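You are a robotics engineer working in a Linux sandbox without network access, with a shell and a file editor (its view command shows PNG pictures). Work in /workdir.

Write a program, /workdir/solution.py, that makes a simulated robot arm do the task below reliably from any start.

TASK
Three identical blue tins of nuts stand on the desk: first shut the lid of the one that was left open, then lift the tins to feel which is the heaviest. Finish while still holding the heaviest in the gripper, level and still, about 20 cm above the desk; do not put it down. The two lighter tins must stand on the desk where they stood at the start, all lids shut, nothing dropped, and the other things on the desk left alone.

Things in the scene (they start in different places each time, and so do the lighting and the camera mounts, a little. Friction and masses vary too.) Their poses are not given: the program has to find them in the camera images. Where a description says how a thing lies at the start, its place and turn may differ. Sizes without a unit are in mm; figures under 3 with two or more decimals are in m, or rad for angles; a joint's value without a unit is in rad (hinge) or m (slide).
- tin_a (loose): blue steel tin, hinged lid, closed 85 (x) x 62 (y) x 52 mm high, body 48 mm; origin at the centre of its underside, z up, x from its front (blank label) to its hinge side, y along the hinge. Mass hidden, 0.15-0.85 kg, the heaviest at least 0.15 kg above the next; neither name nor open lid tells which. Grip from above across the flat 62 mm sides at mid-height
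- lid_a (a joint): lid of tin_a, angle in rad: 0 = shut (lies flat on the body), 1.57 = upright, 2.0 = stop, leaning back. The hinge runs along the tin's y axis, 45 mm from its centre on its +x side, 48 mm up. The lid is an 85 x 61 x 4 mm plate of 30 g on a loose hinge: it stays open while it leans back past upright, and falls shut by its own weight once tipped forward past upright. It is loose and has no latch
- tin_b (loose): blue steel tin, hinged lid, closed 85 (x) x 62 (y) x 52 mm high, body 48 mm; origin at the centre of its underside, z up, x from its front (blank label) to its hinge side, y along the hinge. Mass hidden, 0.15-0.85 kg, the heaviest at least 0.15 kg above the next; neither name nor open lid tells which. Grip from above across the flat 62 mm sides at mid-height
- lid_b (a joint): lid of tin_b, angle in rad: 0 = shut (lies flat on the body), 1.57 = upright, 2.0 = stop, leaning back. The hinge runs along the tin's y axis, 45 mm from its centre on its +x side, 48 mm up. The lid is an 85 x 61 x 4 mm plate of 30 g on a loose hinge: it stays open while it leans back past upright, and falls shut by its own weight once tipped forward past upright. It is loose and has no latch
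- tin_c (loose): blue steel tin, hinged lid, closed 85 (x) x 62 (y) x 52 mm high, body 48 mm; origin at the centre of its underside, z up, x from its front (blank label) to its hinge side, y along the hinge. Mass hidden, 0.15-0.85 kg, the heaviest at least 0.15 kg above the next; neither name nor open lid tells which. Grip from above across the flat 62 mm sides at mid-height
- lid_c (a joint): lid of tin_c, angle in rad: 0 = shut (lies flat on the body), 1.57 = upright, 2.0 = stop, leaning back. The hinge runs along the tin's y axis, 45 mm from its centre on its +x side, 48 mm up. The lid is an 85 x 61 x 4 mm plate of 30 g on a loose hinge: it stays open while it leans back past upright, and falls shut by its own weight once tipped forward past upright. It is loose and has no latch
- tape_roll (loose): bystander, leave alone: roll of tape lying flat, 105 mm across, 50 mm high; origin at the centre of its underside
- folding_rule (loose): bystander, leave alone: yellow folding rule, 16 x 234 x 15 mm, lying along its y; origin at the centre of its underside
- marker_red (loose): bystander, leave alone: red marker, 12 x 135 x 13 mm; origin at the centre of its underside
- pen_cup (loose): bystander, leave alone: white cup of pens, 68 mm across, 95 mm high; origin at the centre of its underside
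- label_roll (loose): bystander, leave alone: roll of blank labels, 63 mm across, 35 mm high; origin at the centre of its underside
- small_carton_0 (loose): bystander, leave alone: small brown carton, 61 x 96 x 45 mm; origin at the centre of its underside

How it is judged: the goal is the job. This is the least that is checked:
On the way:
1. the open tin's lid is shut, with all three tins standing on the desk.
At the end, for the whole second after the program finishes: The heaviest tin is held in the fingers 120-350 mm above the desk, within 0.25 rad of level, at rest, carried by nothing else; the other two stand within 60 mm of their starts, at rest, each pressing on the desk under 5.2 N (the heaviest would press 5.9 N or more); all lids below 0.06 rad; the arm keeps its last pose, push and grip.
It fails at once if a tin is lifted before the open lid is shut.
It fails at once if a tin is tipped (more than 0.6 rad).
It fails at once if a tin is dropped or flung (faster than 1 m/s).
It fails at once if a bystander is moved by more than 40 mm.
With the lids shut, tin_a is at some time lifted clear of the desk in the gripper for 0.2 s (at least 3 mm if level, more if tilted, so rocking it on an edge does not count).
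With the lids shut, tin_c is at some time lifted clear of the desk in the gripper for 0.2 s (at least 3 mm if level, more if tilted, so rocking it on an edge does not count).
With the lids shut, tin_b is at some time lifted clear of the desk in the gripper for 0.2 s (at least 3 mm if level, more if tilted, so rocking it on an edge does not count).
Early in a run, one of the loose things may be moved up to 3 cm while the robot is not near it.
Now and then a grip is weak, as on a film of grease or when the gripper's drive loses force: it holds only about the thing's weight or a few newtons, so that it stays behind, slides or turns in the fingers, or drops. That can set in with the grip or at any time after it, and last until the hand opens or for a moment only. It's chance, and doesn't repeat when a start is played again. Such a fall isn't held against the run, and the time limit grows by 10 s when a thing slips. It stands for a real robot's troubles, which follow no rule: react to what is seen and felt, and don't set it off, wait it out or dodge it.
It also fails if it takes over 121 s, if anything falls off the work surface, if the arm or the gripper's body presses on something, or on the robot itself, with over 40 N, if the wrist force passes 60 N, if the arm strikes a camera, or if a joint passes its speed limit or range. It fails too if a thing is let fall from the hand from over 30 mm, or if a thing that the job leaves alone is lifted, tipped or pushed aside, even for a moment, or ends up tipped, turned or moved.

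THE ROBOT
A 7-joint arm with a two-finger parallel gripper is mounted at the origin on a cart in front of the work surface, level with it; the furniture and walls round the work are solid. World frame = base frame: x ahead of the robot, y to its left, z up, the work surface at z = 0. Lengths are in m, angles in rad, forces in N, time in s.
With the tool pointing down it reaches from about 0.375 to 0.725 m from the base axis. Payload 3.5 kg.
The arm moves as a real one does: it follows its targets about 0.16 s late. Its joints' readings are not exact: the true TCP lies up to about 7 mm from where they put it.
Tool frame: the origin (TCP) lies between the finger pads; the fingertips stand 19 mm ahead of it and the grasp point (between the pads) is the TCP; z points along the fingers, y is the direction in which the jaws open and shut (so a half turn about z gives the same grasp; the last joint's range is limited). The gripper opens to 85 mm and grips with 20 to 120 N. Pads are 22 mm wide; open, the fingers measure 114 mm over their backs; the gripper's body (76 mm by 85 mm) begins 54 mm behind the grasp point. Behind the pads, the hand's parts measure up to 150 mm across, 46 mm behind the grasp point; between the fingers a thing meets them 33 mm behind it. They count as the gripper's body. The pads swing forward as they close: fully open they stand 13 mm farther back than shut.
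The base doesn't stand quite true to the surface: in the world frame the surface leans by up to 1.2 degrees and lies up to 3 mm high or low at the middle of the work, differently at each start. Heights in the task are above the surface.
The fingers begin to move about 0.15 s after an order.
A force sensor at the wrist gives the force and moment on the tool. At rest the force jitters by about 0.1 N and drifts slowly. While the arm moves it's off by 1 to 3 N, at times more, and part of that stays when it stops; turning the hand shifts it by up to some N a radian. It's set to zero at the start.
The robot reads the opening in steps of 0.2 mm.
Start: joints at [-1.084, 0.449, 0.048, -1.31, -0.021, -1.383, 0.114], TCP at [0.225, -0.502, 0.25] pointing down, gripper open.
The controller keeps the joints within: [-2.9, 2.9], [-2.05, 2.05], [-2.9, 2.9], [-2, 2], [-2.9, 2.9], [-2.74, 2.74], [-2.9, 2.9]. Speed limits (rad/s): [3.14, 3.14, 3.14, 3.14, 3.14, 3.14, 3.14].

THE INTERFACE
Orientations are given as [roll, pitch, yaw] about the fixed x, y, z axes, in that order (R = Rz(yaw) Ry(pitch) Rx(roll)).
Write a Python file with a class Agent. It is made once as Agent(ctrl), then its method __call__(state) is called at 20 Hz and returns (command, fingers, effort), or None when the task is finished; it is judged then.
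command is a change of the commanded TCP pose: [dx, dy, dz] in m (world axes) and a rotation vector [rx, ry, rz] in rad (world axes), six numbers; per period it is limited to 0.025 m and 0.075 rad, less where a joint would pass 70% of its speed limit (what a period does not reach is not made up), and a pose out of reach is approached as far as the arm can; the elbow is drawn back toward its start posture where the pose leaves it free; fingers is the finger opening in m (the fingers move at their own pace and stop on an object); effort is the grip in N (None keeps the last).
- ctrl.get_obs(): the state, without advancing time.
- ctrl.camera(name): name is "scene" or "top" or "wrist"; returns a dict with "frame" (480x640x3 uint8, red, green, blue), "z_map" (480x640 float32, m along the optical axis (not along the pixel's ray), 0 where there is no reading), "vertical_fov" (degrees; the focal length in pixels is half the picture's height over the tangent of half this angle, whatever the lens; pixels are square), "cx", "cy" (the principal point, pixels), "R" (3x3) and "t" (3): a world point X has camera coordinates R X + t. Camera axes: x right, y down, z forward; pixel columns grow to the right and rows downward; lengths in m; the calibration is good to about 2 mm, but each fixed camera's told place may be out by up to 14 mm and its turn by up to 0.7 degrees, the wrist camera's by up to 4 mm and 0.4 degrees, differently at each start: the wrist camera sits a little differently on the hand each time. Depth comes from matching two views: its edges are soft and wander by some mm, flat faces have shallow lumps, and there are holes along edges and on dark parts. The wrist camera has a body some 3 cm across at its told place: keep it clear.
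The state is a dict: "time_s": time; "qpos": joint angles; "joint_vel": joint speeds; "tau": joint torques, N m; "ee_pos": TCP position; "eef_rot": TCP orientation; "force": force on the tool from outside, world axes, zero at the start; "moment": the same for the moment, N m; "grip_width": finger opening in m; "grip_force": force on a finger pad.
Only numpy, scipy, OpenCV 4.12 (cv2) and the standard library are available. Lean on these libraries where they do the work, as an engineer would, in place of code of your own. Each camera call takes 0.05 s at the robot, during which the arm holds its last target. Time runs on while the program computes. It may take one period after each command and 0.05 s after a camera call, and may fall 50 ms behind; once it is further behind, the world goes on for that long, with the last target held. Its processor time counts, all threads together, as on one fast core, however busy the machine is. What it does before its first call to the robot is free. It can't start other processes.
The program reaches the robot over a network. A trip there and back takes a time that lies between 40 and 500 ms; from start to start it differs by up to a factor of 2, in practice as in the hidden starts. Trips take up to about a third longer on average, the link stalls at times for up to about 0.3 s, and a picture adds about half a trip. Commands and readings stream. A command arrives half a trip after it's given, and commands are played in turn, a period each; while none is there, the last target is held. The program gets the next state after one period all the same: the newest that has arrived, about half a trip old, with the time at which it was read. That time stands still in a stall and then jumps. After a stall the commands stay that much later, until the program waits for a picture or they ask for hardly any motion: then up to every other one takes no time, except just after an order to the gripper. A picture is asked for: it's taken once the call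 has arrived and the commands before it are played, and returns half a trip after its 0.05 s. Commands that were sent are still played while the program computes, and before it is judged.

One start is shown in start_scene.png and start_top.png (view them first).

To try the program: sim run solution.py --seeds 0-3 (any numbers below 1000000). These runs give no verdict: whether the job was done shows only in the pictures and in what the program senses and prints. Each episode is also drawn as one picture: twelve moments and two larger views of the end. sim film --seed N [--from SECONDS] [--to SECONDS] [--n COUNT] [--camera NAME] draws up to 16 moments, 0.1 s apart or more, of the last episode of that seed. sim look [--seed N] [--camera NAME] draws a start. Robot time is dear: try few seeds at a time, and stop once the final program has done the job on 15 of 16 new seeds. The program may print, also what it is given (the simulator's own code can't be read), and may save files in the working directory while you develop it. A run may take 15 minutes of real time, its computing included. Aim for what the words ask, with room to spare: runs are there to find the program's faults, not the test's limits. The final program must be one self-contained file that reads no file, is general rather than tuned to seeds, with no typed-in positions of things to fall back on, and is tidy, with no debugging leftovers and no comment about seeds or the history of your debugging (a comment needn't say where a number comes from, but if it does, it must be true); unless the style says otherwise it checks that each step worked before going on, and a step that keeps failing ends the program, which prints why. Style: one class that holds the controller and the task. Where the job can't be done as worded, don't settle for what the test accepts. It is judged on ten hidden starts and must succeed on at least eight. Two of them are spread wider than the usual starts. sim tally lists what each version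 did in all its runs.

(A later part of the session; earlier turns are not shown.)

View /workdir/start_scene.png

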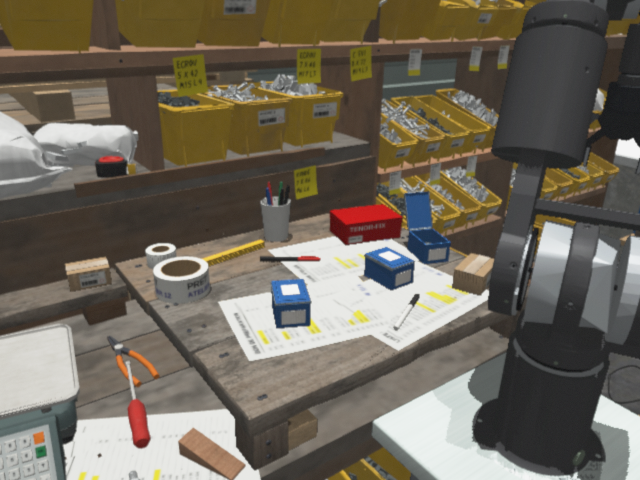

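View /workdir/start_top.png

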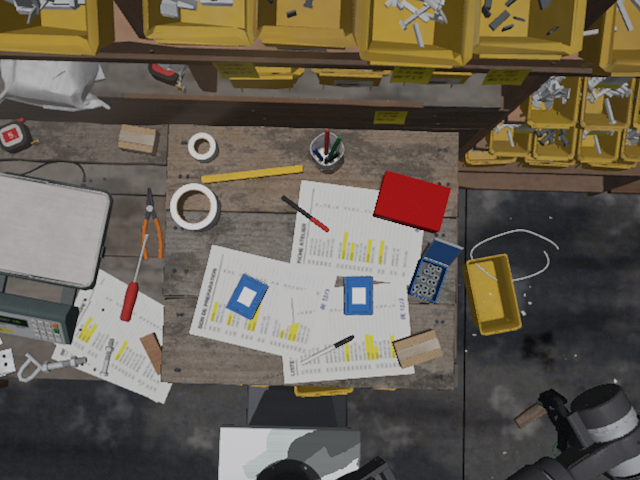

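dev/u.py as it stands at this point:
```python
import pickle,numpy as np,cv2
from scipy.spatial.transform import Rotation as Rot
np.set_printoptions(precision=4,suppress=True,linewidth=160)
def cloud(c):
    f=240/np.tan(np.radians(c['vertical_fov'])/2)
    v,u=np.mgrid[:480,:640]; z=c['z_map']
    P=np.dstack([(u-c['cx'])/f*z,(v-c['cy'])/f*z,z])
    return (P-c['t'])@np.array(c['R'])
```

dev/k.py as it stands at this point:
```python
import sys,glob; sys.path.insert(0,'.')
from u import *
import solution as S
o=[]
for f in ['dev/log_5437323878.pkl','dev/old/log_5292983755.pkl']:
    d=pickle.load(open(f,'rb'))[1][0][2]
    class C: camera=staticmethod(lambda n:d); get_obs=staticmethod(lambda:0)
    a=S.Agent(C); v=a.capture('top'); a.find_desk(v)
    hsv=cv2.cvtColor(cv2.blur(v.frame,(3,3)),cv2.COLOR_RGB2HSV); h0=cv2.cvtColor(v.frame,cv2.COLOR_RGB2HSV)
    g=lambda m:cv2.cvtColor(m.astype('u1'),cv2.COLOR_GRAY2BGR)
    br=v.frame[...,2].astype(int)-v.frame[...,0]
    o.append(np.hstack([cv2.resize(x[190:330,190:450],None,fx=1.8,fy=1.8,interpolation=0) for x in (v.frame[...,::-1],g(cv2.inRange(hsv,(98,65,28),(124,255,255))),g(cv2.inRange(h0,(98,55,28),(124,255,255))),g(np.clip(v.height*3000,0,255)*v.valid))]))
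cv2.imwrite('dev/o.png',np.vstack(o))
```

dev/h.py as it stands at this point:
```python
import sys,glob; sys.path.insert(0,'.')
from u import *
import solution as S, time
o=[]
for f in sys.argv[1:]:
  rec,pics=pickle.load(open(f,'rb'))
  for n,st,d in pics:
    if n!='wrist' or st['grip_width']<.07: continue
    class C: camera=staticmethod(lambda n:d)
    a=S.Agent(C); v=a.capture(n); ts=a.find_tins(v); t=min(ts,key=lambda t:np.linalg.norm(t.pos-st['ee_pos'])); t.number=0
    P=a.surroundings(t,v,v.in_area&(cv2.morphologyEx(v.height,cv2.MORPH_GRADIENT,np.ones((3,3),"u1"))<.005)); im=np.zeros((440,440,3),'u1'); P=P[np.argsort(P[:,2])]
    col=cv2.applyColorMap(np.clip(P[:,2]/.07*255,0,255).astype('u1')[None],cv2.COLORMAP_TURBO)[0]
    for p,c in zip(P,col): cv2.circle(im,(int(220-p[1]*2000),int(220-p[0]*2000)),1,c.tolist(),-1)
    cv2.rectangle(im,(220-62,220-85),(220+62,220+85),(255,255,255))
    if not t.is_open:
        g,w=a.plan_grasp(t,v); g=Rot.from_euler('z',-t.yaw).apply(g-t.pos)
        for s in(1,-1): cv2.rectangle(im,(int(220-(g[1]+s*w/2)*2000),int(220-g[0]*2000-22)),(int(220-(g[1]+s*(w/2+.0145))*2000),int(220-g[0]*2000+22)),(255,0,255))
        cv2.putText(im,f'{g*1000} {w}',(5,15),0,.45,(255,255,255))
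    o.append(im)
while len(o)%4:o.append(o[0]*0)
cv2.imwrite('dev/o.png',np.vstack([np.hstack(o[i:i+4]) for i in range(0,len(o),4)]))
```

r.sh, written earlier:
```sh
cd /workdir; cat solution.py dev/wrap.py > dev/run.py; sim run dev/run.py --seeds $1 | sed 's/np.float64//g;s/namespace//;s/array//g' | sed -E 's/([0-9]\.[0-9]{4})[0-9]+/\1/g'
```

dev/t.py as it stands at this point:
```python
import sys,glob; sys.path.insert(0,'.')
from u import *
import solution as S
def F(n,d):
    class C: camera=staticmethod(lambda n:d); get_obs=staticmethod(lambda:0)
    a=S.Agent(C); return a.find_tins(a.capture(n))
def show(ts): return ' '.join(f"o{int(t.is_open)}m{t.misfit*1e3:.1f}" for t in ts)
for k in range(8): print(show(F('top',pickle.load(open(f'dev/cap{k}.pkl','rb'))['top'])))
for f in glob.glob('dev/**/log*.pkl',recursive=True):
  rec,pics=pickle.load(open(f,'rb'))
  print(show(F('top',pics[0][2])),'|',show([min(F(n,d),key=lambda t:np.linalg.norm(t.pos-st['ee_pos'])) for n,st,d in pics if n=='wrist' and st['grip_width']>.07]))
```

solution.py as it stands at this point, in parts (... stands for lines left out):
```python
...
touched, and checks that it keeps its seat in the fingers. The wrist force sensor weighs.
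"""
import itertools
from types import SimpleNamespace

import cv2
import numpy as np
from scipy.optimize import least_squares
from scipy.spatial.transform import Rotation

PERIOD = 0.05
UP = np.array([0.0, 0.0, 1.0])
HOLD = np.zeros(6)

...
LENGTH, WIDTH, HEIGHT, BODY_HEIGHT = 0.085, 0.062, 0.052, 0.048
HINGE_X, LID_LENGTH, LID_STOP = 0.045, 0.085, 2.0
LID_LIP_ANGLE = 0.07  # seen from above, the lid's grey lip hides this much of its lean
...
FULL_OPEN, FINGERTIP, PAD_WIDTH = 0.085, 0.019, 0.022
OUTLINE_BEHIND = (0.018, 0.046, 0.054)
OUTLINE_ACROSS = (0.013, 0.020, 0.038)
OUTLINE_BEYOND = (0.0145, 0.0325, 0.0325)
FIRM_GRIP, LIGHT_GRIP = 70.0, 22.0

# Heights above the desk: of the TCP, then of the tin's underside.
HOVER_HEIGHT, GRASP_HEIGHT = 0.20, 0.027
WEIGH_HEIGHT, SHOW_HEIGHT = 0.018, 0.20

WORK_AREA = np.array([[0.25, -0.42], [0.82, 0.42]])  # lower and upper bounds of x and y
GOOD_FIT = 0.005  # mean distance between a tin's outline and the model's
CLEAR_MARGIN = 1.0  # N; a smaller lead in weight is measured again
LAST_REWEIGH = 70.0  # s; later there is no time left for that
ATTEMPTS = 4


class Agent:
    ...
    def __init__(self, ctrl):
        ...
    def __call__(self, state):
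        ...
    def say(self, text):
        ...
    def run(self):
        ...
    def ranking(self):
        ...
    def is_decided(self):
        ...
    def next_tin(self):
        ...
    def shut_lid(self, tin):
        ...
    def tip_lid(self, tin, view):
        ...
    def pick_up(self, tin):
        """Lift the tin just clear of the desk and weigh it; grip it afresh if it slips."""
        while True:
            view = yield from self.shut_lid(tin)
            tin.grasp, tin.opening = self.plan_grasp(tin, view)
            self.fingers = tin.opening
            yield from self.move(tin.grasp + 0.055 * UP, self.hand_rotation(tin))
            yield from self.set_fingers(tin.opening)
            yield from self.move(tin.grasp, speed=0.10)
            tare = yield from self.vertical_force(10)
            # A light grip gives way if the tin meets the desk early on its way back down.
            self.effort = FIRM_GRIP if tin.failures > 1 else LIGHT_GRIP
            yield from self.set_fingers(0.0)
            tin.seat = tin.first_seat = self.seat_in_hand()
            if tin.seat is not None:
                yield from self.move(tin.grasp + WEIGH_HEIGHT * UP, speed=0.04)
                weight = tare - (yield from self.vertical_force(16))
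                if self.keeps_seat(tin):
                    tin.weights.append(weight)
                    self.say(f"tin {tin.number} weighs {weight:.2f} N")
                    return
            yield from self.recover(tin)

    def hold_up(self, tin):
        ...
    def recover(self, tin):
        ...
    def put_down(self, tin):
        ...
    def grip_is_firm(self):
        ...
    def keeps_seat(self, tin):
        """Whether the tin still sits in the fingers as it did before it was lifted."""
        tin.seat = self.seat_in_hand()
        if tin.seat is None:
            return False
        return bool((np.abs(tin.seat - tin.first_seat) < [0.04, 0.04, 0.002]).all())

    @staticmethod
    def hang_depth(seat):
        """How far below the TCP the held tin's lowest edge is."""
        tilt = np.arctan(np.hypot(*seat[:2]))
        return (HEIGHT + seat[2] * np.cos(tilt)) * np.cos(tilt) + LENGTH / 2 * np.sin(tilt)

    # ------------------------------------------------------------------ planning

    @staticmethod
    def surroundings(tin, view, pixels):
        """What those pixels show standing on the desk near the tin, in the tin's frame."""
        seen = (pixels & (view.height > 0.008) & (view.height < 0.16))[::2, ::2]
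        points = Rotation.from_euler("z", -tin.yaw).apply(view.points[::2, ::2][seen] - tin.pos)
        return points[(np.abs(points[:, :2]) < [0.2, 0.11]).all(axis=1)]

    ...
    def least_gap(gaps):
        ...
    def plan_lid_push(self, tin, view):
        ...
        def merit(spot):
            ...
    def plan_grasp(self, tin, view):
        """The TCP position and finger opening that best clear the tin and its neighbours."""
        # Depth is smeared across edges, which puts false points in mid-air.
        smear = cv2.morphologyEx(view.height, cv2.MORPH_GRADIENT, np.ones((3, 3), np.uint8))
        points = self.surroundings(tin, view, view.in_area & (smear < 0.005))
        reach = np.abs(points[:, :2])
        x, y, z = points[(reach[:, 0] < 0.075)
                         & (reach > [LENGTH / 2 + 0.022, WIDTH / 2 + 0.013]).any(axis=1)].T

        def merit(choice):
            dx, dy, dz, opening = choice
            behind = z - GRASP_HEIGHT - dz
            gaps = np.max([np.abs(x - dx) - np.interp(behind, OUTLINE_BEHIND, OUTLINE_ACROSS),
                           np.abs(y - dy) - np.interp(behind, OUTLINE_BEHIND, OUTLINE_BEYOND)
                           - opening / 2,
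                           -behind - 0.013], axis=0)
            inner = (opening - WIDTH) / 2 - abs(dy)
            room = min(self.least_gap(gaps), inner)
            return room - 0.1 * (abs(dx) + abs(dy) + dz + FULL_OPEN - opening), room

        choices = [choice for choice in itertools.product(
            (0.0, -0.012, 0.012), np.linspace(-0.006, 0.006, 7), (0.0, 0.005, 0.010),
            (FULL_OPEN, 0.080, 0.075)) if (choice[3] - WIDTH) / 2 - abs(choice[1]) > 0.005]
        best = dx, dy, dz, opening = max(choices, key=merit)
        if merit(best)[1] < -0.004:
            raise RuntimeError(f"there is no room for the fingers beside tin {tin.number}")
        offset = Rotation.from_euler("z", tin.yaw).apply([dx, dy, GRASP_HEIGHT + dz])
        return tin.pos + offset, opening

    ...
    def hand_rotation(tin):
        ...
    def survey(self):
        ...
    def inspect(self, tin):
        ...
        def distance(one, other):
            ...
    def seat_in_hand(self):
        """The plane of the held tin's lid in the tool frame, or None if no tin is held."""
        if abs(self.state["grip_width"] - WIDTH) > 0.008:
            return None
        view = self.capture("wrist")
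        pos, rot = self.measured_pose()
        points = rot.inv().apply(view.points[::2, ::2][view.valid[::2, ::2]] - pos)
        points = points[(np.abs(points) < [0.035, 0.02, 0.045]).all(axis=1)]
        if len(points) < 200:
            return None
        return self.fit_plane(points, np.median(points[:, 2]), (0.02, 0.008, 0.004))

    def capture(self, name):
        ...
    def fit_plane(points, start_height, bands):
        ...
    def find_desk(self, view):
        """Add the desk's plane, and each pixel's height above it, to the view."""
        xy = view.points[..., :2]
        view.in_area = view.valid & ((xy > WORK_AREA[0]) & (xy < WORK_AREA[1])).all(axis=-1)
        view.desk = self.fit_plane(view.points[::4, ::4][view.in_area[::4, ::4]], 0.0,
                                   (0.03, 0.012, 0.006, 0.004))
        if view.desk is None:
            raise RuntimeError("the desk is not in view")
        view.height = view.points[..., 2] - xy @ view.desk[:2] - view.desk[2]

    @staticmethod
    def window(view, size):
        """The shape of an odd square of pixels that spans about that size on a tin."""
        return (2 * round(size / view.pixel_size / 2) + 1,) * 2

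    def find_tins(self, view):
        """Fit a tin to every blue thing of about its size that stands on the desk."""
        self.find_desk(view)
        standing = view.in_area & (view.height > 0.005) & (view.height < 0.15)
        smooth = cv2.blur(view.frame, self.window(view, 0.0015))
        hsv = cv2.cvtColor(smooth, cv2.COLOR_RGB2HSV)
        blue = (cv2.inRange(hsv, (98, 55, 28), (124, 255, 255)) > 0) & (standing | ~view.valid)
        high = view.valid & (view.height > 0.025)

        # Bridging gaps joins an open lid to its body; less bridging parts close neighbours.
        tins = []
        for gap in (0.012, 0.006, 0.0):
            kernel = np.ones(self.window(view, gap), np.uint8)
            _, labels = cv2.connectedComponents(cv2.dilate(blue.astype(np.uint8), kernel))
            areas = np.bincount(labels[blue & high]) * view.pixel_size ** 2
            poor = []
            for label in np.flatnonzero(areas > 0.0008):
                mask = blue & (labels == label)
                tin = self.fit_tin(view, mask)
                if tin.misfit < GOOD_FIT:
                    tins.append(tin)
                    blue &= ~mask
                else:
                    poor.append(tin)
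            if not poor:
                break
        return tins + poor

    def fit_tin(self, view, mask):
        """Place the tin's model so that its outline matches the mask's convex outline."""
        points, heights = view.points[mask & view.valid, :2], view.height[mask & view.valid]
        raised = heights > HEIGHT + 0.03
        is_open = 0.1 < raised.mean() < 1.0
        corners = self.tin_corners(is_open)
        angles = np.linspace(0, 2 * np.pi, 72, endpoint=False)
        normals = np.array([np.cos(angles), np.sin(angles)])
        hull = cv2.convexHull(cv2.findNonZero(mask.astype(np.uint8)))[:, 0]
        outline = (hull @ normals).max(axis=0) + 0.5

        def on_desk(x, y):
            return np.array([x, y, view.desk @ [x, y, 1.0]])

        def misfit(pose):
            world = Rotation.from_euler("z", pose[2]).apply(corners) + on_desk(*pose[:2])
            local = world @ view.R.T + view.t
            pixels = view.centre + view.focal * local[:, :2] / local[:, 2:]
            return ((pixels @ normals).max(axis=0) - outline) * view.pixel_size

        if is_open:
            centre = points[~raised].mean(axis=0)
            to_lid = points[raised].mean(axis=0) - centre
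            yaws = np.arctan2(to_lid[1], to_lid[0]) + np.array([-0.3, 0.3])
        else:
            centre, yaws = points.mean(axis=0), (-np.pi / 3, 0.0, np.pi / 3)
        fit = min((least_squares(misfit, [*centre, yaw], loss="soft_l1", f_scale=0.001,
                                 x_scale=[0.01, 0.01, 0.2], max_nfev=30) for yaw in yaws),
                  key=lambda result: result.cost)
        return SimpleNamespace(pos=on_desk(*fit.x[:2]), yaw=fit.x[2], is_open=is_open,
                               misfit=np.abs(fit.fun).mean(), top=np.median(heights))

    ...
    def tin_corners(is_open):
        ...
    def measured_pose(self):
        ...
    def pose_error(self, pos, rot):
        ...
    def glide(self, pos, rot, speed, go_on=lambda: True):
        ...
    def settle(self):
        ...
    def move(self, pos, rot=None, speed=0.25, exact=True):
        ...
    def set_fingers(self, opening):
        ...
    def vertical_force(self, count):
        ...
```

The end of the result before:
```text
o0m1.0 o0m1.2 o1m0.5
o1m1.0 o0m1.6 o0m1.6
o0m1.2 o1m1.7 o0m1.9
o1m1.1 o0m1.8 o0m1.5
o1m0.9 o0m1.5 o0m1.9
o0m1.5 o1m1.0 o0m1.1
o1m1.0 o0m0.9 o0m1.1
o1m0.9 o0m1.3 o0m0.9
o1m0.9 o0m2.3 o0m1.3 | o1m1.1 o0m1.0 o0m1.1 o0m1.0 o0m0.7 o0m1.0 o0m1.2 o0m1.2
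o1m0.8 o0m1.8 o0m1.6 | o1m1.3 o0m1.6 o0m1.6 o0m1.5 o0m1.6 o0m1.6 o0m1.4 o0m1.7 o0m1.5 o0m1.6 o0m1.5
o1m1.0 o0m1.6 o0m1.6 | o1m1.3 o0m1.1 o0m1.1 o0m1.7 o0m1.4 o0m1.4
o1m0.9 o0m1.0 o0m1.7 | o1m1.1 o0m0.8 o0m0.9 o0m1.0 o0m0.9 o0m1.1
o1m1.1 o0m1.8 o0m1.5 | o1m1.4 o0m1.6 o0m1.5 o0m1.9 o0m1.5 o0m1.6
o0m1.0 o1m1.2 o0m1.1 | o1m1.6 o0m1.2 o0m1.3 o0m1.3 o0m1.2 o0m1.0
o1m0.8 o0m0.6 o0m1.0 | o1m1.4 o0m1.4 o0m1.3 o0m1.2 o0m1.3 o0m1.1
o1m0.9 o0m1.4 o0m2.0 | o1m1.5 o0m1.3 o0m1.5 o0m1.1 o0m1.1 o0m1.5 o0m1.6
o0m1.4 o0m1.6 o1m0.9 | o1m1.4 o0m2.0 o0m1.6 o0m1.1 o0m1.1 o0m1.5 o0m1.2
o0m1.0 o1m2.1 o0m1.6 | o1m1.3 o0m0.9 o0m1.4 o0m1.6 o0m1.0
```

```bash
cd /workdir; sim run solution.py --seeds 100-103; sim run solution.py --seeds 104-107
```

```text
seed 100: ran (11.37 s, 0.54 s of it while the program computed)
  peaks (forces smoothed over 0.04 s; joint_speed as a share of its limit): {'wrist_N': 1.57, 'joint_speed': 0.22}
  printed:
      9.8 s: giving up: tin 1 is not seen standing upright near its place
seed 101: ran (77.48 s, 0.42 s of it while the program computed)
  peaks (forces smoothed over 0.04 s; joint_speed as a share of its limit): {'wrist_N': 13.3, 'joint_speed': 0.26}
  printed:
      5.5 s: shutting the lid of tin 3
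     19.6 s: tin 3 weighs 3.72 N
     32.8 s: the grip on tin 1 failed
     43.4 s: tin 1 weighs 7.02 N
     58.3 s: tin 2 weighs 2.10 N
     72.9 s: tin 1 weighs 7.59 N
     76.1 s: holding up tin 1, the heaviest
seed 102: ran (54.27 s, 0.9 s of it while the program computed)
  peaks (forces smoothed over 0.04 s; joint_speed as a share of its limit): {'wrist_N': 13.49, 'joint_speed': 0.41}
  printed:
      4.9 s: shutting the lid of tin 2
     20.0 s: tin 2 weighs 4.31 N
     35.2 s: tin 3 weighs 2.33 N
     49.4 s: tin 1 weighs 8.05 N
     52.9 s: holding up tin 1, the heaviest
seed 103: ran (70.13 s, 0.54 s of it while the program computed)
  peaks (forces smoothed over 0.04 s; joint_speed as a share of its limit): {'wrist_N': 9.36, 'joint_speed': 0.32}
  printed:
      5.2 s: shutting the lid of tin 1
     20.8 s: tin 1 weighs 3.96 N
     35.4 s: tin 2 weighs 6.25 N
     51.3 s: tin 3 weighs 1.41 N
     65.1 s: tin 2 weighs 6.34 N
     68.7 s: holding up tin 2, the heaviest
seed 100 drawn, picture: /workdir/pics/film_22_100.png
seed 101 drawn, picture: /workdir/pics/film_22_101.png
seed 102 drawn, picture: /workdir/pics/film_22_102.png
seed 103 drawn, picture: /workdir/pics/film_22_103.png
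4 run
seed 104: ran (57.22 s, 0.53 s of it while the program computed)
  peaks (forces smoothed over 0.04 s; joint_speed as a share of its limit): {'wrist_N': 11.13, 'joint_speed': 0.37}
  printed:
      4.1 s: shutting the lid of tin 1
     20.1 s: tin 1 weighs 3.64 N
     34.5 s: tin 3 weighs 1.89 N
     51.9 s: tin 2 weighs 6.35 N
     55.8 s: holding up tin 2, the heaviest
seed 105: ran (56.58 s, 0.64 s of it while the program computed)
  peaks (forces smoothed over 0.04 s; joint_speed as a share of its limit): {'wrist_N': 11.03, 'joint_speed': 0.4}
  printed:
      5.0 s: shutting the lid of tin 1
     20.8 s: tin 1 weighs 4.11 N
     36.5 s: tin 2 weighs 1.65 N
     51.6 s: tin 3 weighs 7.10 N
     55.1 s: holding up tin 3, the heaviest
seed 106: ran (77.0 s, 0.74 s of it while the program computed)
  peaks (forces smoothed over 0.04 s; joint_speed as a share of its limit): {'wrist_N': 11.48, 'joint_speed': 0.36}
  printed:
      4.8 s: shutting the lid of tin 2
     19.6 s: the grip on tin 2 failed
     30.7 s: tin 2 weighs 3.67 N
     44.3 s: tin 3 weighs 6.21 N
     58.1 s: tin 1 weighs 2.06 N
     72.3 s: tin 3 weighs 5.78 N
     75.6 s: holding up tin 3, the heaviest
seed 107: ran (62.23 s, 0.47 s of it while the program computed)
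  peaks (forces smoothed over 0.04 s; joint_speed as a share of its limit): {'wrist_N': 12.74, 'joint_speed': 0.52}
  printed:
      5.9 s: shutting the lid of tin 1
     20.2 s: tin 1 weighs 3.52 N
     32.7 s: tin 2 weighs 8.12 N
     45.2 s: tin 3 weighs 2.13 N
     57.4 s: tin 2 weighs 8.09 N
     60.8 s: holding up tin 2, the heaviest
seed 104 drawn, picture: /workdir/pics/film_26_104.png
seed 105 drawn, picture: /workdir/pics/film_26_105.png
seed 106 drawn, picture: /workdir/pics/film_26_106.png
seed 107 drawn, picture: /workdir/pics/film_26_107.png
4 run
```

```bash
cd /workdir; mv dev/log*pkl dev/old; sh dev/r.sh 100; cat > dev/k.py <<'E'
import sys,glob; sys.path.insert(0,'.')
from u import *
import solution as S
o=[]
for n,st,d in pickle.load(open(glob.glob('dev/log*pkl')[0],'rb'))[1][:3]:
    class C: camera=staticmethod(lambda n:d); get_obs=staticmethod(lambda:0)
    a=S.Agent(C); v=a.capture(n); a.find_desk(v); print(v.desk)
    hsv=cv2.cvtColor(cv2.blur(v.frame,a.window(v,.0015)),cv2.COLOR_RGB2HSV)
    g=lambda m:cv2.cvtColor(m.astype('u1'),cv2.COLOR_GRAY2BGR)
    o.append(np.hstack([v.frame[...,::-1],g(cv2.inRange(hsv,(98,55,28),(124,255,255))),g(np.clip(v.height*2000+50,0,255)*v.valid)]))
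cv2.imwrite('dev/o.png',np.vstack(o))
E
python3 dev/k.py
```

View /workdir/dev/o.png

```text
seed 100: ran (11.16 s, 0.58 s of it while the program computed)
  peaks (forces smoothed over 0.04 s; joint_speed as a share of its limit): {'wrist_N': 1.56, 'joint_speed': 0.22}
  printed:
      0.3 s:    [ 0.5466  0.0006 -0.0043] y-0.06 o1 m1.4 h75 | [ 0.4837  0.0956 -0.0041] y0.40 o0 m1.6 h50 | [ 0.4129 -0.2452 -0.0004] y-0.35 o0 m2.6 h48
      5.6 s:    [0.5264 0.0265 0.0026] y-0.09 o1 m6.8 h41
      7.3 s:    [0.5258 0.0255 0.0027] y-0.07 o0 m2.4 h35 | [0.5286 0.0256 0.0026] y-0.09 o1 m25.4 h93
      8.9 s:    [0.5261 0.0253 0.0026] y-0.07 o0 m1.7 h35 | [0.5285 0.0257 0.0025] y-0.09 o1 m26.3 h94
      9.6 s:    [0.526  0.0254 0.0026] y-0.07 o0 m1.8 h36 | [0.5286 0.0255 0.0025] y-0.09 o1 m26.2 h93
      9.6 s: giving up: tin 1 is not seen standing upright near its place
    /workdir/dev/log_5847478465.pkl
seed 100 drawn, picture: /workdir/pics/film_27_100.png
1 run
[-0.0147 -0.0078  0.0038]
[-0.014  -0.0074  0.0102]
[-0.014  -0.0073  0.0102]
```

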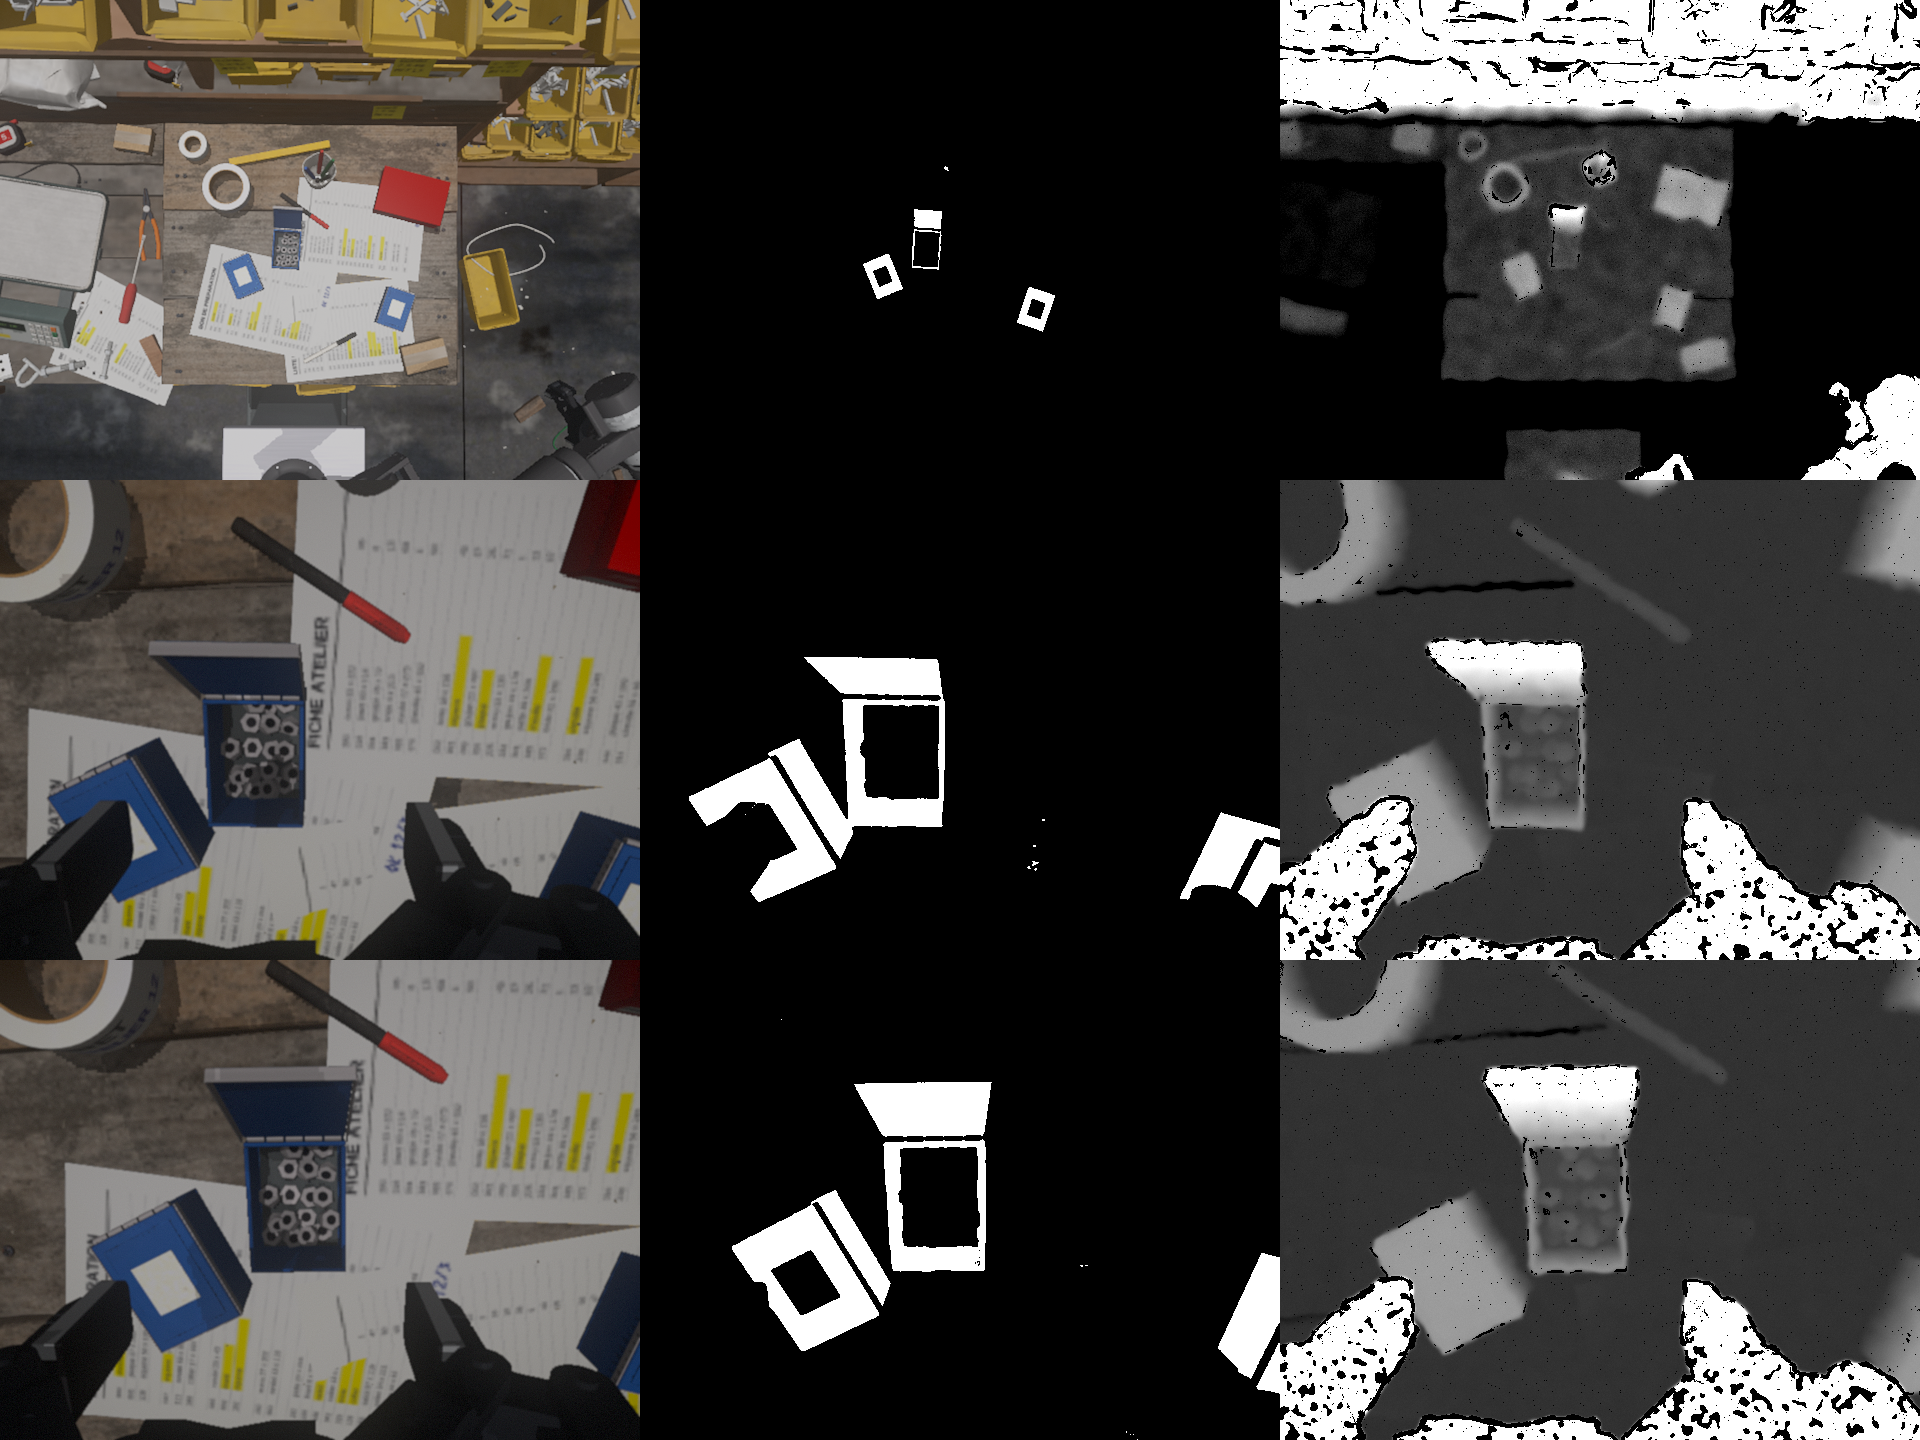

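```bash
cd /workdir; python3 - <<'E'
s=open('solution.py').read()
a=s.index("    @staticmethod\n    def window("); b=s.index("    def fit_tin(")
s=s[:a]+'''    def find_tins(self, view):
        """Fit a tin to every blue thing of about its size that stands on the desk."""
        self.find_desk(view)
        standing = view.in_area & (view.height > 0.005) & (view.height < 0.15)
        window = 2 * round(0.00075 / view.pixel_size) + 1
        hsv = cv2.cvtColor(cv2.blur(view.frame, (window, window)), cv2.COLOR_RGB2HSV)
        blue = cv2.inRange(hsv, (98, 55, 28), (124, 255, 255)) > 0
        solid = ndimage.binary_fill_holes(blue) & standing & view.crisp
        if not solid.any():
            return []
        distance, nearest = ndimage.distance_transform_edt(~solid, return_indices=True)
        blue &= (standing | ~view.valid) & (distance * view.pixel_size < 0.010)

        # Tins may touch in the picture, so they are told apart on a plan of the desk.
        cells = tuple(((view.points[solid, :2] - WORK_AREA[0]) / PLAN_CELL).astype(int).T)
        plan = np.zeros(np.max(cells, axis=1) + 1, np.uint8)
        plan[cells] = 1
        bridge = cv2.getStructuringElement(cv2.MORPH_ELLIPSE, (round(HINGE_GAP / PLAN_CELL),) * 2)
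        labels = np.zeros(solid.shape, int)
        labels[solid] = cv2.connectedComponents(cv2.dilate(plan, bridge))[1][cells]
        labels = labels[tuple(nearest)]

        areas = np.bincount(labels[blue & standing & (view.height > 0.025)]) * view.pixel_size ** 2
        return [self.fit_tin(view, blue & (labels == label))
                for label in np.flatnonzero(areas > 0.0008)]

'''+s[b:]
s=s.replace("from scipy.optimize","from scipy import ndimage\nfrom scipy.optimize")
s=s.replace("GOOD_FIT = ","PLAN_CELL, HINGE_GAP = 0.002, 0.010  # the plan's grid, and the gaps in a tin that it bridges\nGOOD_FIT = ")
s=s.replace('''        # Depth is smeared across edges, which puts false points in mid-air.
        smear = cv2.morphologyEx(view.height, cv2.MORPH_GRADIENT, np.ones((3, 3), np.uint8))
        points = self.surroundings(tin, view, view.in_area & (smear < 0.005))
''','''        points = self.surroundings(tin, view, view.in_area & view.crisp)
''')
s=s.replace('''view.desk[:2] - view.desk[2]
''','''view.desk[:2] - view.desk[2]
        # Depth is smeared across edges, which puts false points in mid-air.
        smear = cv2.morphologyEx(view.height, cv2.MORPH_GRADIENT, np.ones((3, 3), np.uint8))
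        view.crisp = smear < 9 * view.pixel_size
''').replace('''"""Add the desk's plane, and each pixel's height above it, to the view."""''','''"""Add to the view the desk's plane, each pixel's height, and which heights are crisp."""''')
open('solution.py','w').write(s)
E
time python3 dev/t.py; python3 dev/h.py dev/log*pkl
```

```text
o1m0.5 o0m1.2 o0m1.0
o0m1.6 o0m1.6 o1m1.1
o1m1.5 o0m1.9 o0m1.2
o0m1.5 o1m1.1 o0m1.8
o0m1.9 o0m1.5 o1m0.9
o1m1.2 o0m1.1 o0m1.5
o0m1.1 o1m1.0 o0m0.8
o0m0.9 o0m1.3 o1m0.9
o0m2.6 o0m1.6 o1m1.4 | o1m1.4 o1m1.2 o1m1.2 o1m1.3
o0m1.6 o0m1.6 o1m1.1 | o1m1.3 o0m1.1 o0m1.1 o0m1.7 o0m1.4 o0m1.4
o0m1.3 o0m2.3 o1m0.9 | o1m1.1 o0m1.0 o0m1.1 o0m1.0 o0m0.7 o0m1.0 o0m1.2 o0m1.2
o0m1.7 o0m1.0 o1m0.9 | o1m1.1 o0m0.8 o0m0.9 o0m1.0 o0m0.9 o0m1.1
o0m1.5 o1m1.1 o0m1.8 | o1m1.4 o0m1.6 o0m1.5 o0m1.9 o0m1.5 o0m1.6
o0m1.6 o0m1.8 o1m1.3 | o1m1.3 o0m1.6 o0m1.6 o0m1.5 o0m1.6 o0m1.6 o0m1.4 o0m1.7 o0m1.5 o0m1.6 o0m1.5
o0m1.1 o1m1.9 o0m1.0 | o1m1.6 o0m1.2 o0m1.3 o0m1.3 o0m1.2 o0m1.0
o0m1.0 o0m0.6 o1m0.8 | o1m1.4 o0m1.4 o0m1.3 o0m1.2 o0m1.3 o0m1.1
o0m2.0 o0m1.4 o1m0.9 | o1m1.5 o0m1.3 o0m1.5 o0m1.1 o0m1.1 o0m1.5 o0m1.6
o1m0.9 o0m1.6 o0m1.4 | o1m1.4 o0m2.0 o0m1.6 o0m1.1 o0m1.1 o0m1.5 o0m1.2
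o1m1.6 o0m1.6 o0m1.0 | o1m1.3 o0m0.9 o0m1.2 o0m1.6 o0m1.0

real	0m10.094s
user	0m10.100s
sys	0m0.602s
Traceback (most recent call last):
  File "/workdir/dev/h.py", line 10, in <module>
    a=S.Agent(C); v=a.capture(n); ts=a.find_tins(v); t=min(ts,key=lambda t:np.linalg.norm(t.pos-st['ee_pos'])); t.number=0
                    ~~~~~~~~~^^^
  File "/workdir/solution.py", line 336, in capture
    self.state = self.ctrl.get_obs()
                 ^^^^^^^^^^^^^^^^^
AttributeError: type object 'C' has no attribute 'get_obs'
```

```bash
cd /workdir; python3 - <<'E'
s=open('solution.py').read()
s=s.replace("(0.0, -0.012, 0.012), np.linspace","np.linspace(-0.022, 0.022, 5), np.linspace")
s=s.replace("reach[:, 0] < 0.075","reach[:, 0] < 0.08")
s=s.replace('''            # A light grip gives way if the tin meets the desk early on its way back down.
            self.effort = FIRM_GRIP if tin.failures > 1 else LIGHT_GRIP
''','''            # A light grip gives way if the tin meets the desk early on its way back down.
            off_centre = np.linalg.norm((tin.grasp - tin.pos)[:2]) > 0.015
            self.effort = FIRM_GRIP if off_centre or tin.failures > 1 else LIGHT_GRIP
''')
open('solution.py','w').write(s)
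E
sed -i 's/class C: camera=staticmethod(lambda n:d)$/class C: camera=staticmethod(lambda n:d); get_obs=staticmethod(lambda:0)/' dev/h.py
mv dev/log*pkl dev/old; sh dev/r.sh 100; python3 dev/h.py dev/log*pkl
```

View /workdir/dev/o.png

```text
seed 100: ran (83.93 s, 0.88 s of it while the program computed)
  peaks (forces smoothed over 0.04 s; joint_speed as a share of its limit): {'wrist_N': 14.57, 'joint_speed': 0.22}
  printed:
      0.3 s:    [ 0.4129 -0.2452 -0.0004] y-0.35 o0 m2.6 h48 | [ 0.4837  0.0956 -0.0041] y0.40 o0 m1.6 h50 | [ 0.5466  0.0006 -0.0043] y-0.06 o1 m1.4 h75
      5.3 s:    [0.5273 0.0244 0.0026] y-0.11 o1 m1.4 h45
      7.1 s:    [0.5276 0.0252 0.0026] y-0.08 o1 m1.4 h65
      7.1 s: shutting the lid of tin 1
      7.1 s:    push [0.1094 0.     0.1053]
     13.5 s:    [0.5261 0.0258 0.0027] y-0.07 o0 m1.6 h52
     15.1 s:    [0.5262 0.0256 0.0026] y-0.07 o0 m1.3 h52
     15.1 s:    grasp [ 0.022 -0.     0.027] 0.085
     23.2 s:    seat [ 0.082  -0.0065 -0.0262] d [-0.0005 -0.0005  0.    ] F78
     23.2 s: tin 1 weighs 4.41 N
     27.7 s:    [0.5268 0.0263 0.0026] y-0.07 o0 m1.2 h52
     29.6 s:    [0.4842 0.1109 0.0026] y0.39 o0 m1.2 h52
     29.6 s:    grasp [0.022 0.004 0.032] 0.085
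     37.4 s:    seat [ 0.0763 -0.0013 -0.0204] d [-0.0032  0.0008  0.0001] F80
     37.4 s: tin 2 weighs 7.07 N
     41.9 s:    [0.4818 0.1148 0.0027] y0.40 o0 m1.3 h52
     44.7 s:    [ 0.413  -0.2219  0.0038] y-0.35 o0 m1.4 h52
     52.2 s:    seat [ 0.0213 -0.0018 -0.0272] d [-0.0028  0.0002  0.0022] F30
     52.2 s: the grip on tin 3 failed
     56.6 s:    [ 0.4142 -0.2211  0.0037] y-0.35 o0 m1.4 h52
     64.3 s:    seat [ 0.0215 -0.0067 -0.0267] d [ 0.0002 -0.      0.0001] F25
     64.3 s: tin 3 weighs 1.70 N
     68.6 s:    [ 0.4146 -0.2203  0.0037] y-0.35 o0 m1.3 h52
     71.1 s:    [0.4816 0.1143 0.0026] y0.40 o0 m1.3 h52
     71.1 s:    grasp [0.022 0.002 0.032] 0.085
     79.1 s:    seat [ 0.0744 -0.0015 -0.0205] d [-0.0032  0.0009 -0.0004] F79
     79.1 s: tin 2 weighs 7.54 N
     82.4 s:    seat [ 0.0744 -0.0015 -0.0205] d [-0.0046  0.0012  0.0001] F79
     82.4 s: holding up tin 2, the heaviest
    /workdir/dev/log_6069316065.pkl
seed 100 drawn, picture: /workdir/pics/film_28_100.png
1 run
```

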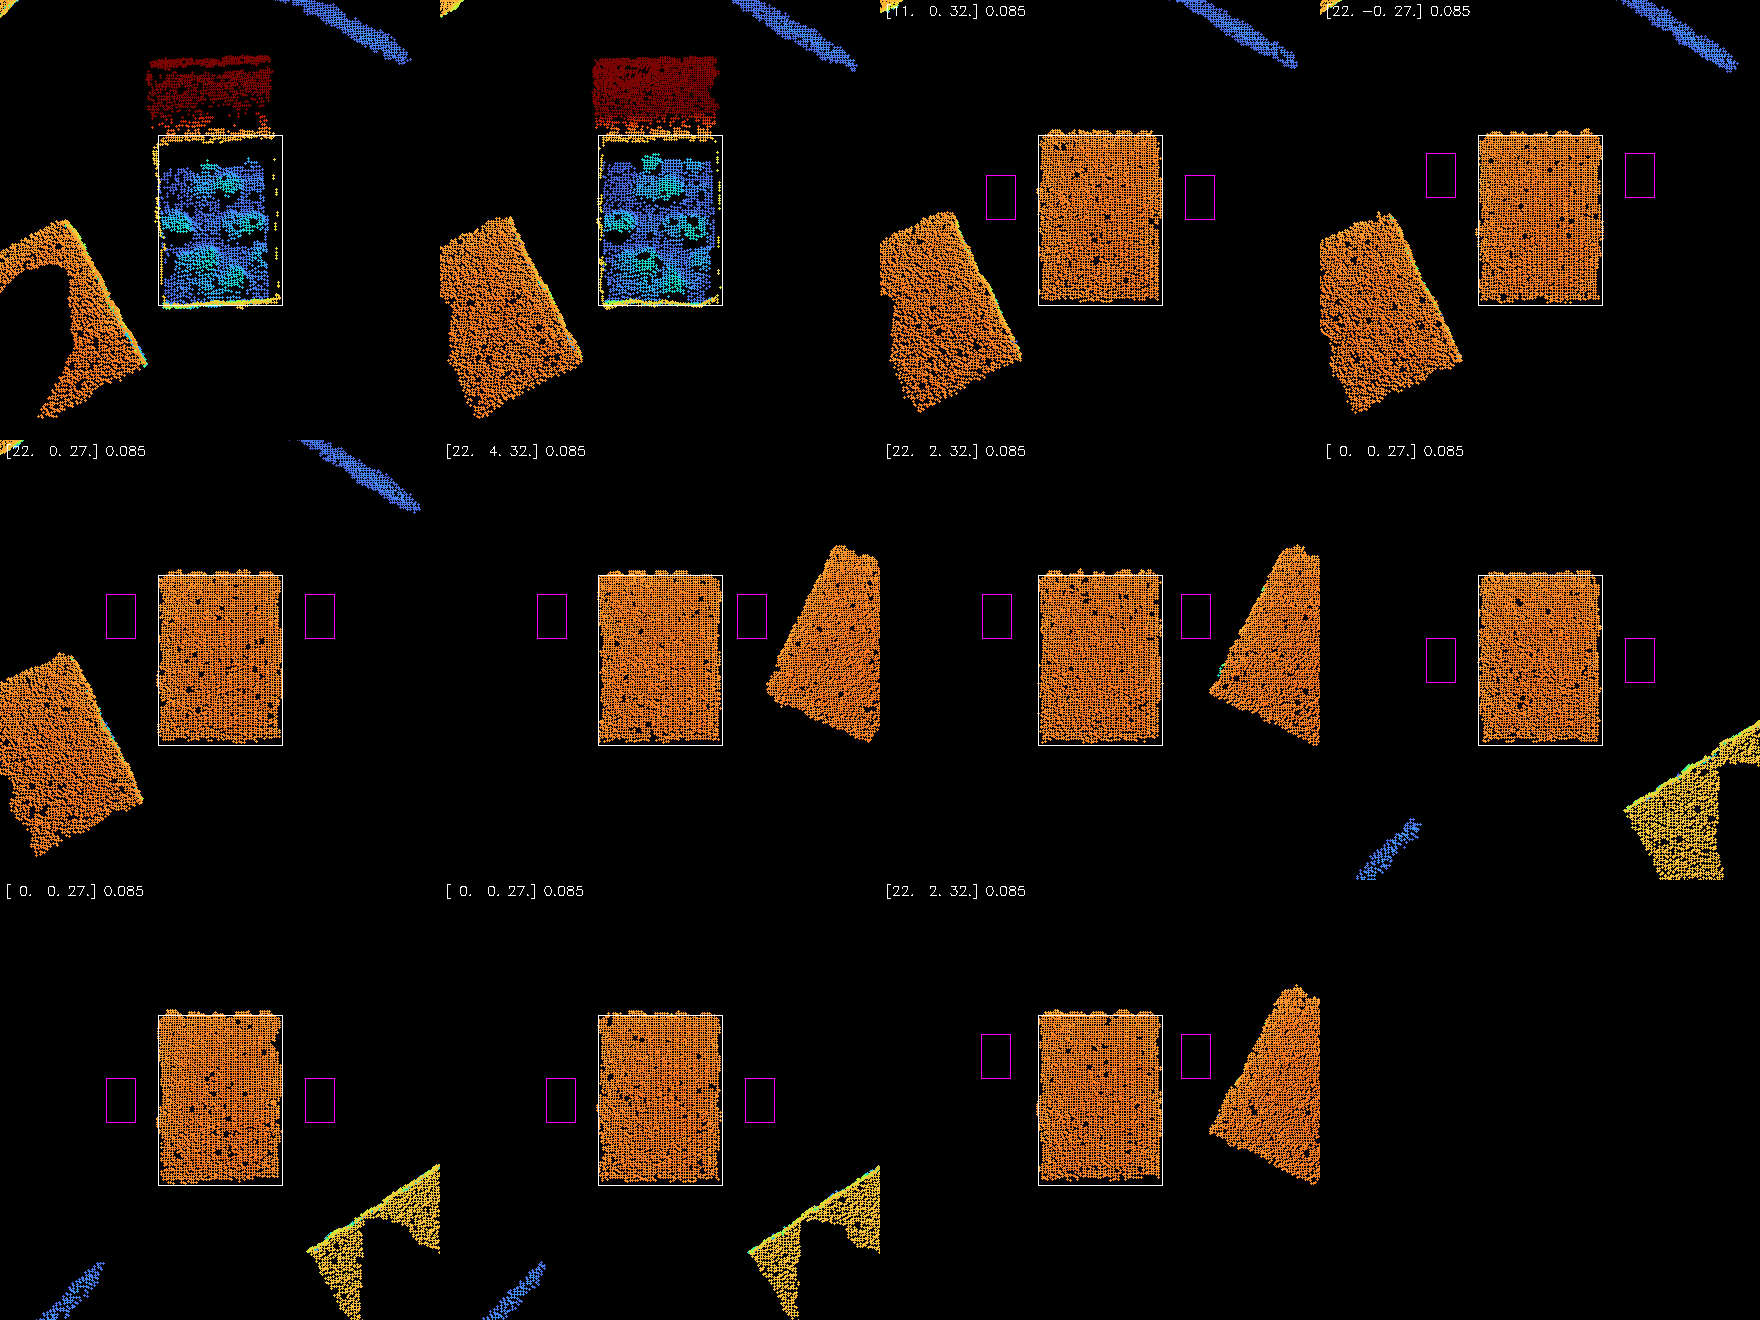

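```bash
cd /workdir; python3 - <<'E'
s=open('solution.py').read()
s=s.replace("points = points[(np.abs(points) < [0.035, 0.02, 0.045]).all(axis=1)]","between_fingers = (points > [-0.035, -0.02, -0.045]) & (points < [0.016, 0.02, 0.045])\n        points = points[between_fingers.all(axis=1)]")
s=s.replace("0.1 * (abs(dx) + abs(dy)","0.1 * (2 * abs(dx) + abs(dy)")
open('solution.py','w').write(s)
E
cat > dev/s.py <<'E'
import sys,glob; sys.path.insert(0,'.')
from u import *
import solution as S
for f in glob.glob('dev/**/log*.pkl',recursive=True)[:5]:
  for n,st,d in pickle.load(open(f,'rb'))[1]:
    if n=='wrist' and st['grip_width']<.07:
      class C: camera=staticmethod(lambda n:d); get_obs=staticmethod(lambda:st)
      a=S.Agent(C); a.state=st; print((a.seat_in_hand()*1000).round(1),end='')
  print()
E
python3 dev/s.py; sim run solution.py --seeds 200-203; sim run solution.py --seeds 204-207
```

```text
[ 36.7  -5.3 -26.3][ 36.5  -5.6 -26.3][ 41.   -1.4 -20.6][ 37.    1.  -20.6][ 15.9  -0.5 -27.4][  9.5   0.9 -25.1][ 14.4  -5.  -26.7][ 16.2  -5.5 -26.6][ 35.4   1.  -20.8][ 33.6   0.8 -20.7][ 31.6   1.1 -20.9]
[ 13.2  10.1 -23.6][ 14.3   9.4 -23.3][ -2.8  14.1 -23.4][ -1.9  14.3 -23. ][ 11.3  12.5 -23.4][  6.5  13.8 -23.4][ -4.4   8.1 -25. ][ -1.2   4.3 -24.5][ -1.    5.2 -24.6]
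[ 12.    2.7 -26.8][ 10.4   1.5 -26.8][  8.1   4.4 -27.3][  8.1   3.6 -27.3][ 12.    6.6 -27.2][ 14.8   2.4 -27. ][ 14.7   2.1 -27. ][ 14.4   1.2 -26.5][ 11.4   3.3 -26.5][ 15.1   4.9 -26.9][ 16.1   5.2 -26.8][ 12.6   5.3 -26.7]

[ 21.   -8.3 -26.3][ 14.6  -7.9 -26.1][ 21.8  -6.1 -26. ][ 20.6  -6.6 -25.8][ 27.9  -5.5 -26.1][ 21.4  -5.9 -26. ][ 21.8  -7.  -26. ][ 18.6  -0.2 -25.7][ 19.7  -0.3 -25.9]
seed 200: ran (59.96 s, 0.68 s of it while the program computed)
  peaks (forces smoothed over 0.04 s; joint_speed as a share of its limit): {'wrist_N': 12.63, 'joint_speed': 0.37}
  printed:
      4.6 s: shutting the lid of tin 2
     18.7 s: tin 2 weighs 3.54 N
     31.5 s: the grip on tin 1 failed
     42.4 s: tin 1 weighs 2.21 N
     55.4 s: tin 3 weighs 6.31 N
     58.6 s: holding up tin 3, the heaviest
seed 201: ran (50.93 s, 0.63 s of it while the program computed)
  peaks (forces smoothed over 0.04 s; joint_speed as a share of its limit): {'wrist_N': 15.67, 'joint_speed': 0.28}
  printed:
      5.0 s: shutting the lid of tin 3
     20.0 s: tin 3 weighs 3.43 N
     32.5 s: tin 1 weighs 1.90 N
     46.0 s: tin 2 weighs 6.09 N
     49.5 s: holding up tin 2, the heaviest
seed 202: ran (61.78 s, 0.72 s of it while the program computed)
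  peaks (forces smoothed over 0.04 s; joint_speed as a share of its limit): {'wrist_N': 11.4, 'joint_speed': 0.42}
  printed:
      6.2 s: shutting the lid of tin 1
     20.7 s: the grip on tin 1 failed
     31.5 s: tin 1 weighs 3.53 N
     44.3 s: tin 2 weighs 1.91 N
     57.1 s: tin 3 weighs 7.22 N
     60.4 s: holding up tin 3, the heaviest
seed 203: ran (51.47 s, 0.58 s of it while the program computed)
  peaks (forces smoothed over 0.04 s; joint_speed as a share of its limit): {'wrist_N': 12.23, 'joint_speed': 0.34}
  printed:
      5.8 s: shutting the lid of tin 1
     20.4 s: tin 1 weighs 3.71 N
     33.6 s: tin 2 weighs 1.91 N
     46.7 s: tin 3 weighs 6.18 N
     50.1 s: holding up tin 3, the heaviest
seed 200 drawn, picture: /workdir/pics/film_32_200.png
seed 201 drawn, picture: /workdir/pics/film_32_201.png
seed 202 drawn, picture: /workdir/pics/film_32_202.png
seed 203 drawn, picture: /workdir/pics/film_32_203.png
4 run
seed 204: ran (52.93 s, 0.74 s of it while the program computed)
  peaks (forces smoothed over 0.04 s; joint_speed as a share of its limit): {'wrist_N': 11.0, 'joint_speed': 0.34}
  printed:
      3.8 s: shutting the lid of tin 2
     19.4 s: tin 2 weighs 3.61 N
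     33.7 s: tin 3 weighs 1.24 N
     47.9 s: tin 1 weighs 7.35 N
     51.5 s: holding up tin 1, the heaviest
seed 205: ran (84.4 s, 0.88 s of it while the program computed)
  peaks (forces smoothed over 0.04 s; joint_speed as a share of its limit): {'wrist_N': 12.9, 'joint_speed': 0.36}
  printed:
      5.4 s: shutting the lid of tin 1
     21.7 s: tin 1 weighs 3.62 N
     36.4 s: the grip on tin 3 failed
     48.6 s: tin 3 weighs 8.19 N
     64.4 s: tin 2 weighs 1.91 N
     79.2 s: tin 3 weighs 8.02 N
     83.0 s: holding up tin 3, the heaviest
seed 206: ran (49.03 s, 0.73 s of it while the program computed)
  peaks (forces smoothed over 0.04 s; joint_speed as a share of its limit): {'wrist_N': 11.24, 'joint_speed': 0.21}
  printed:
      4.0 s: shutting the lid of tin 2
     18.3 s: tin 2 weighs 3.67 N
     31.3 s: tin 3 weighs 2.21 N
     44.3 s: tin 1 weighs 6.84 N
     47.6 s: holding up tin 1, the heaviest
seed 207: ran (65.13 s, 0.79 s of it while the program computed)
  peaks (forces smoothed over 0.04 s; joint_speed as a share of its limit): {'wrist_N': 13.96, 'joint_speed': 0.43}
  printed:
      5.5 s: shutting the lid of tin 1
     19.9 s: tin 1 weighs 3.44 N
     32.7 s: tin 2 weighs 6.71 N
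     47.3 s: tin 3 weighs 1.84 N
     60.5 s: tin 2 weighs 6.85 N
     63.7 s: holding up tin 2, the heaviest
seed 204 drawn, picture: /workdir/pics/film_36_204.png
seed 205 drawn, picture: /workdir/pics/film_36_205.png
seed 206 drawn, picture: /workdir/pics/film_36_206.png
seed 207 drawn, picture: /workdir/pics/film_36_207.png
4 run
```

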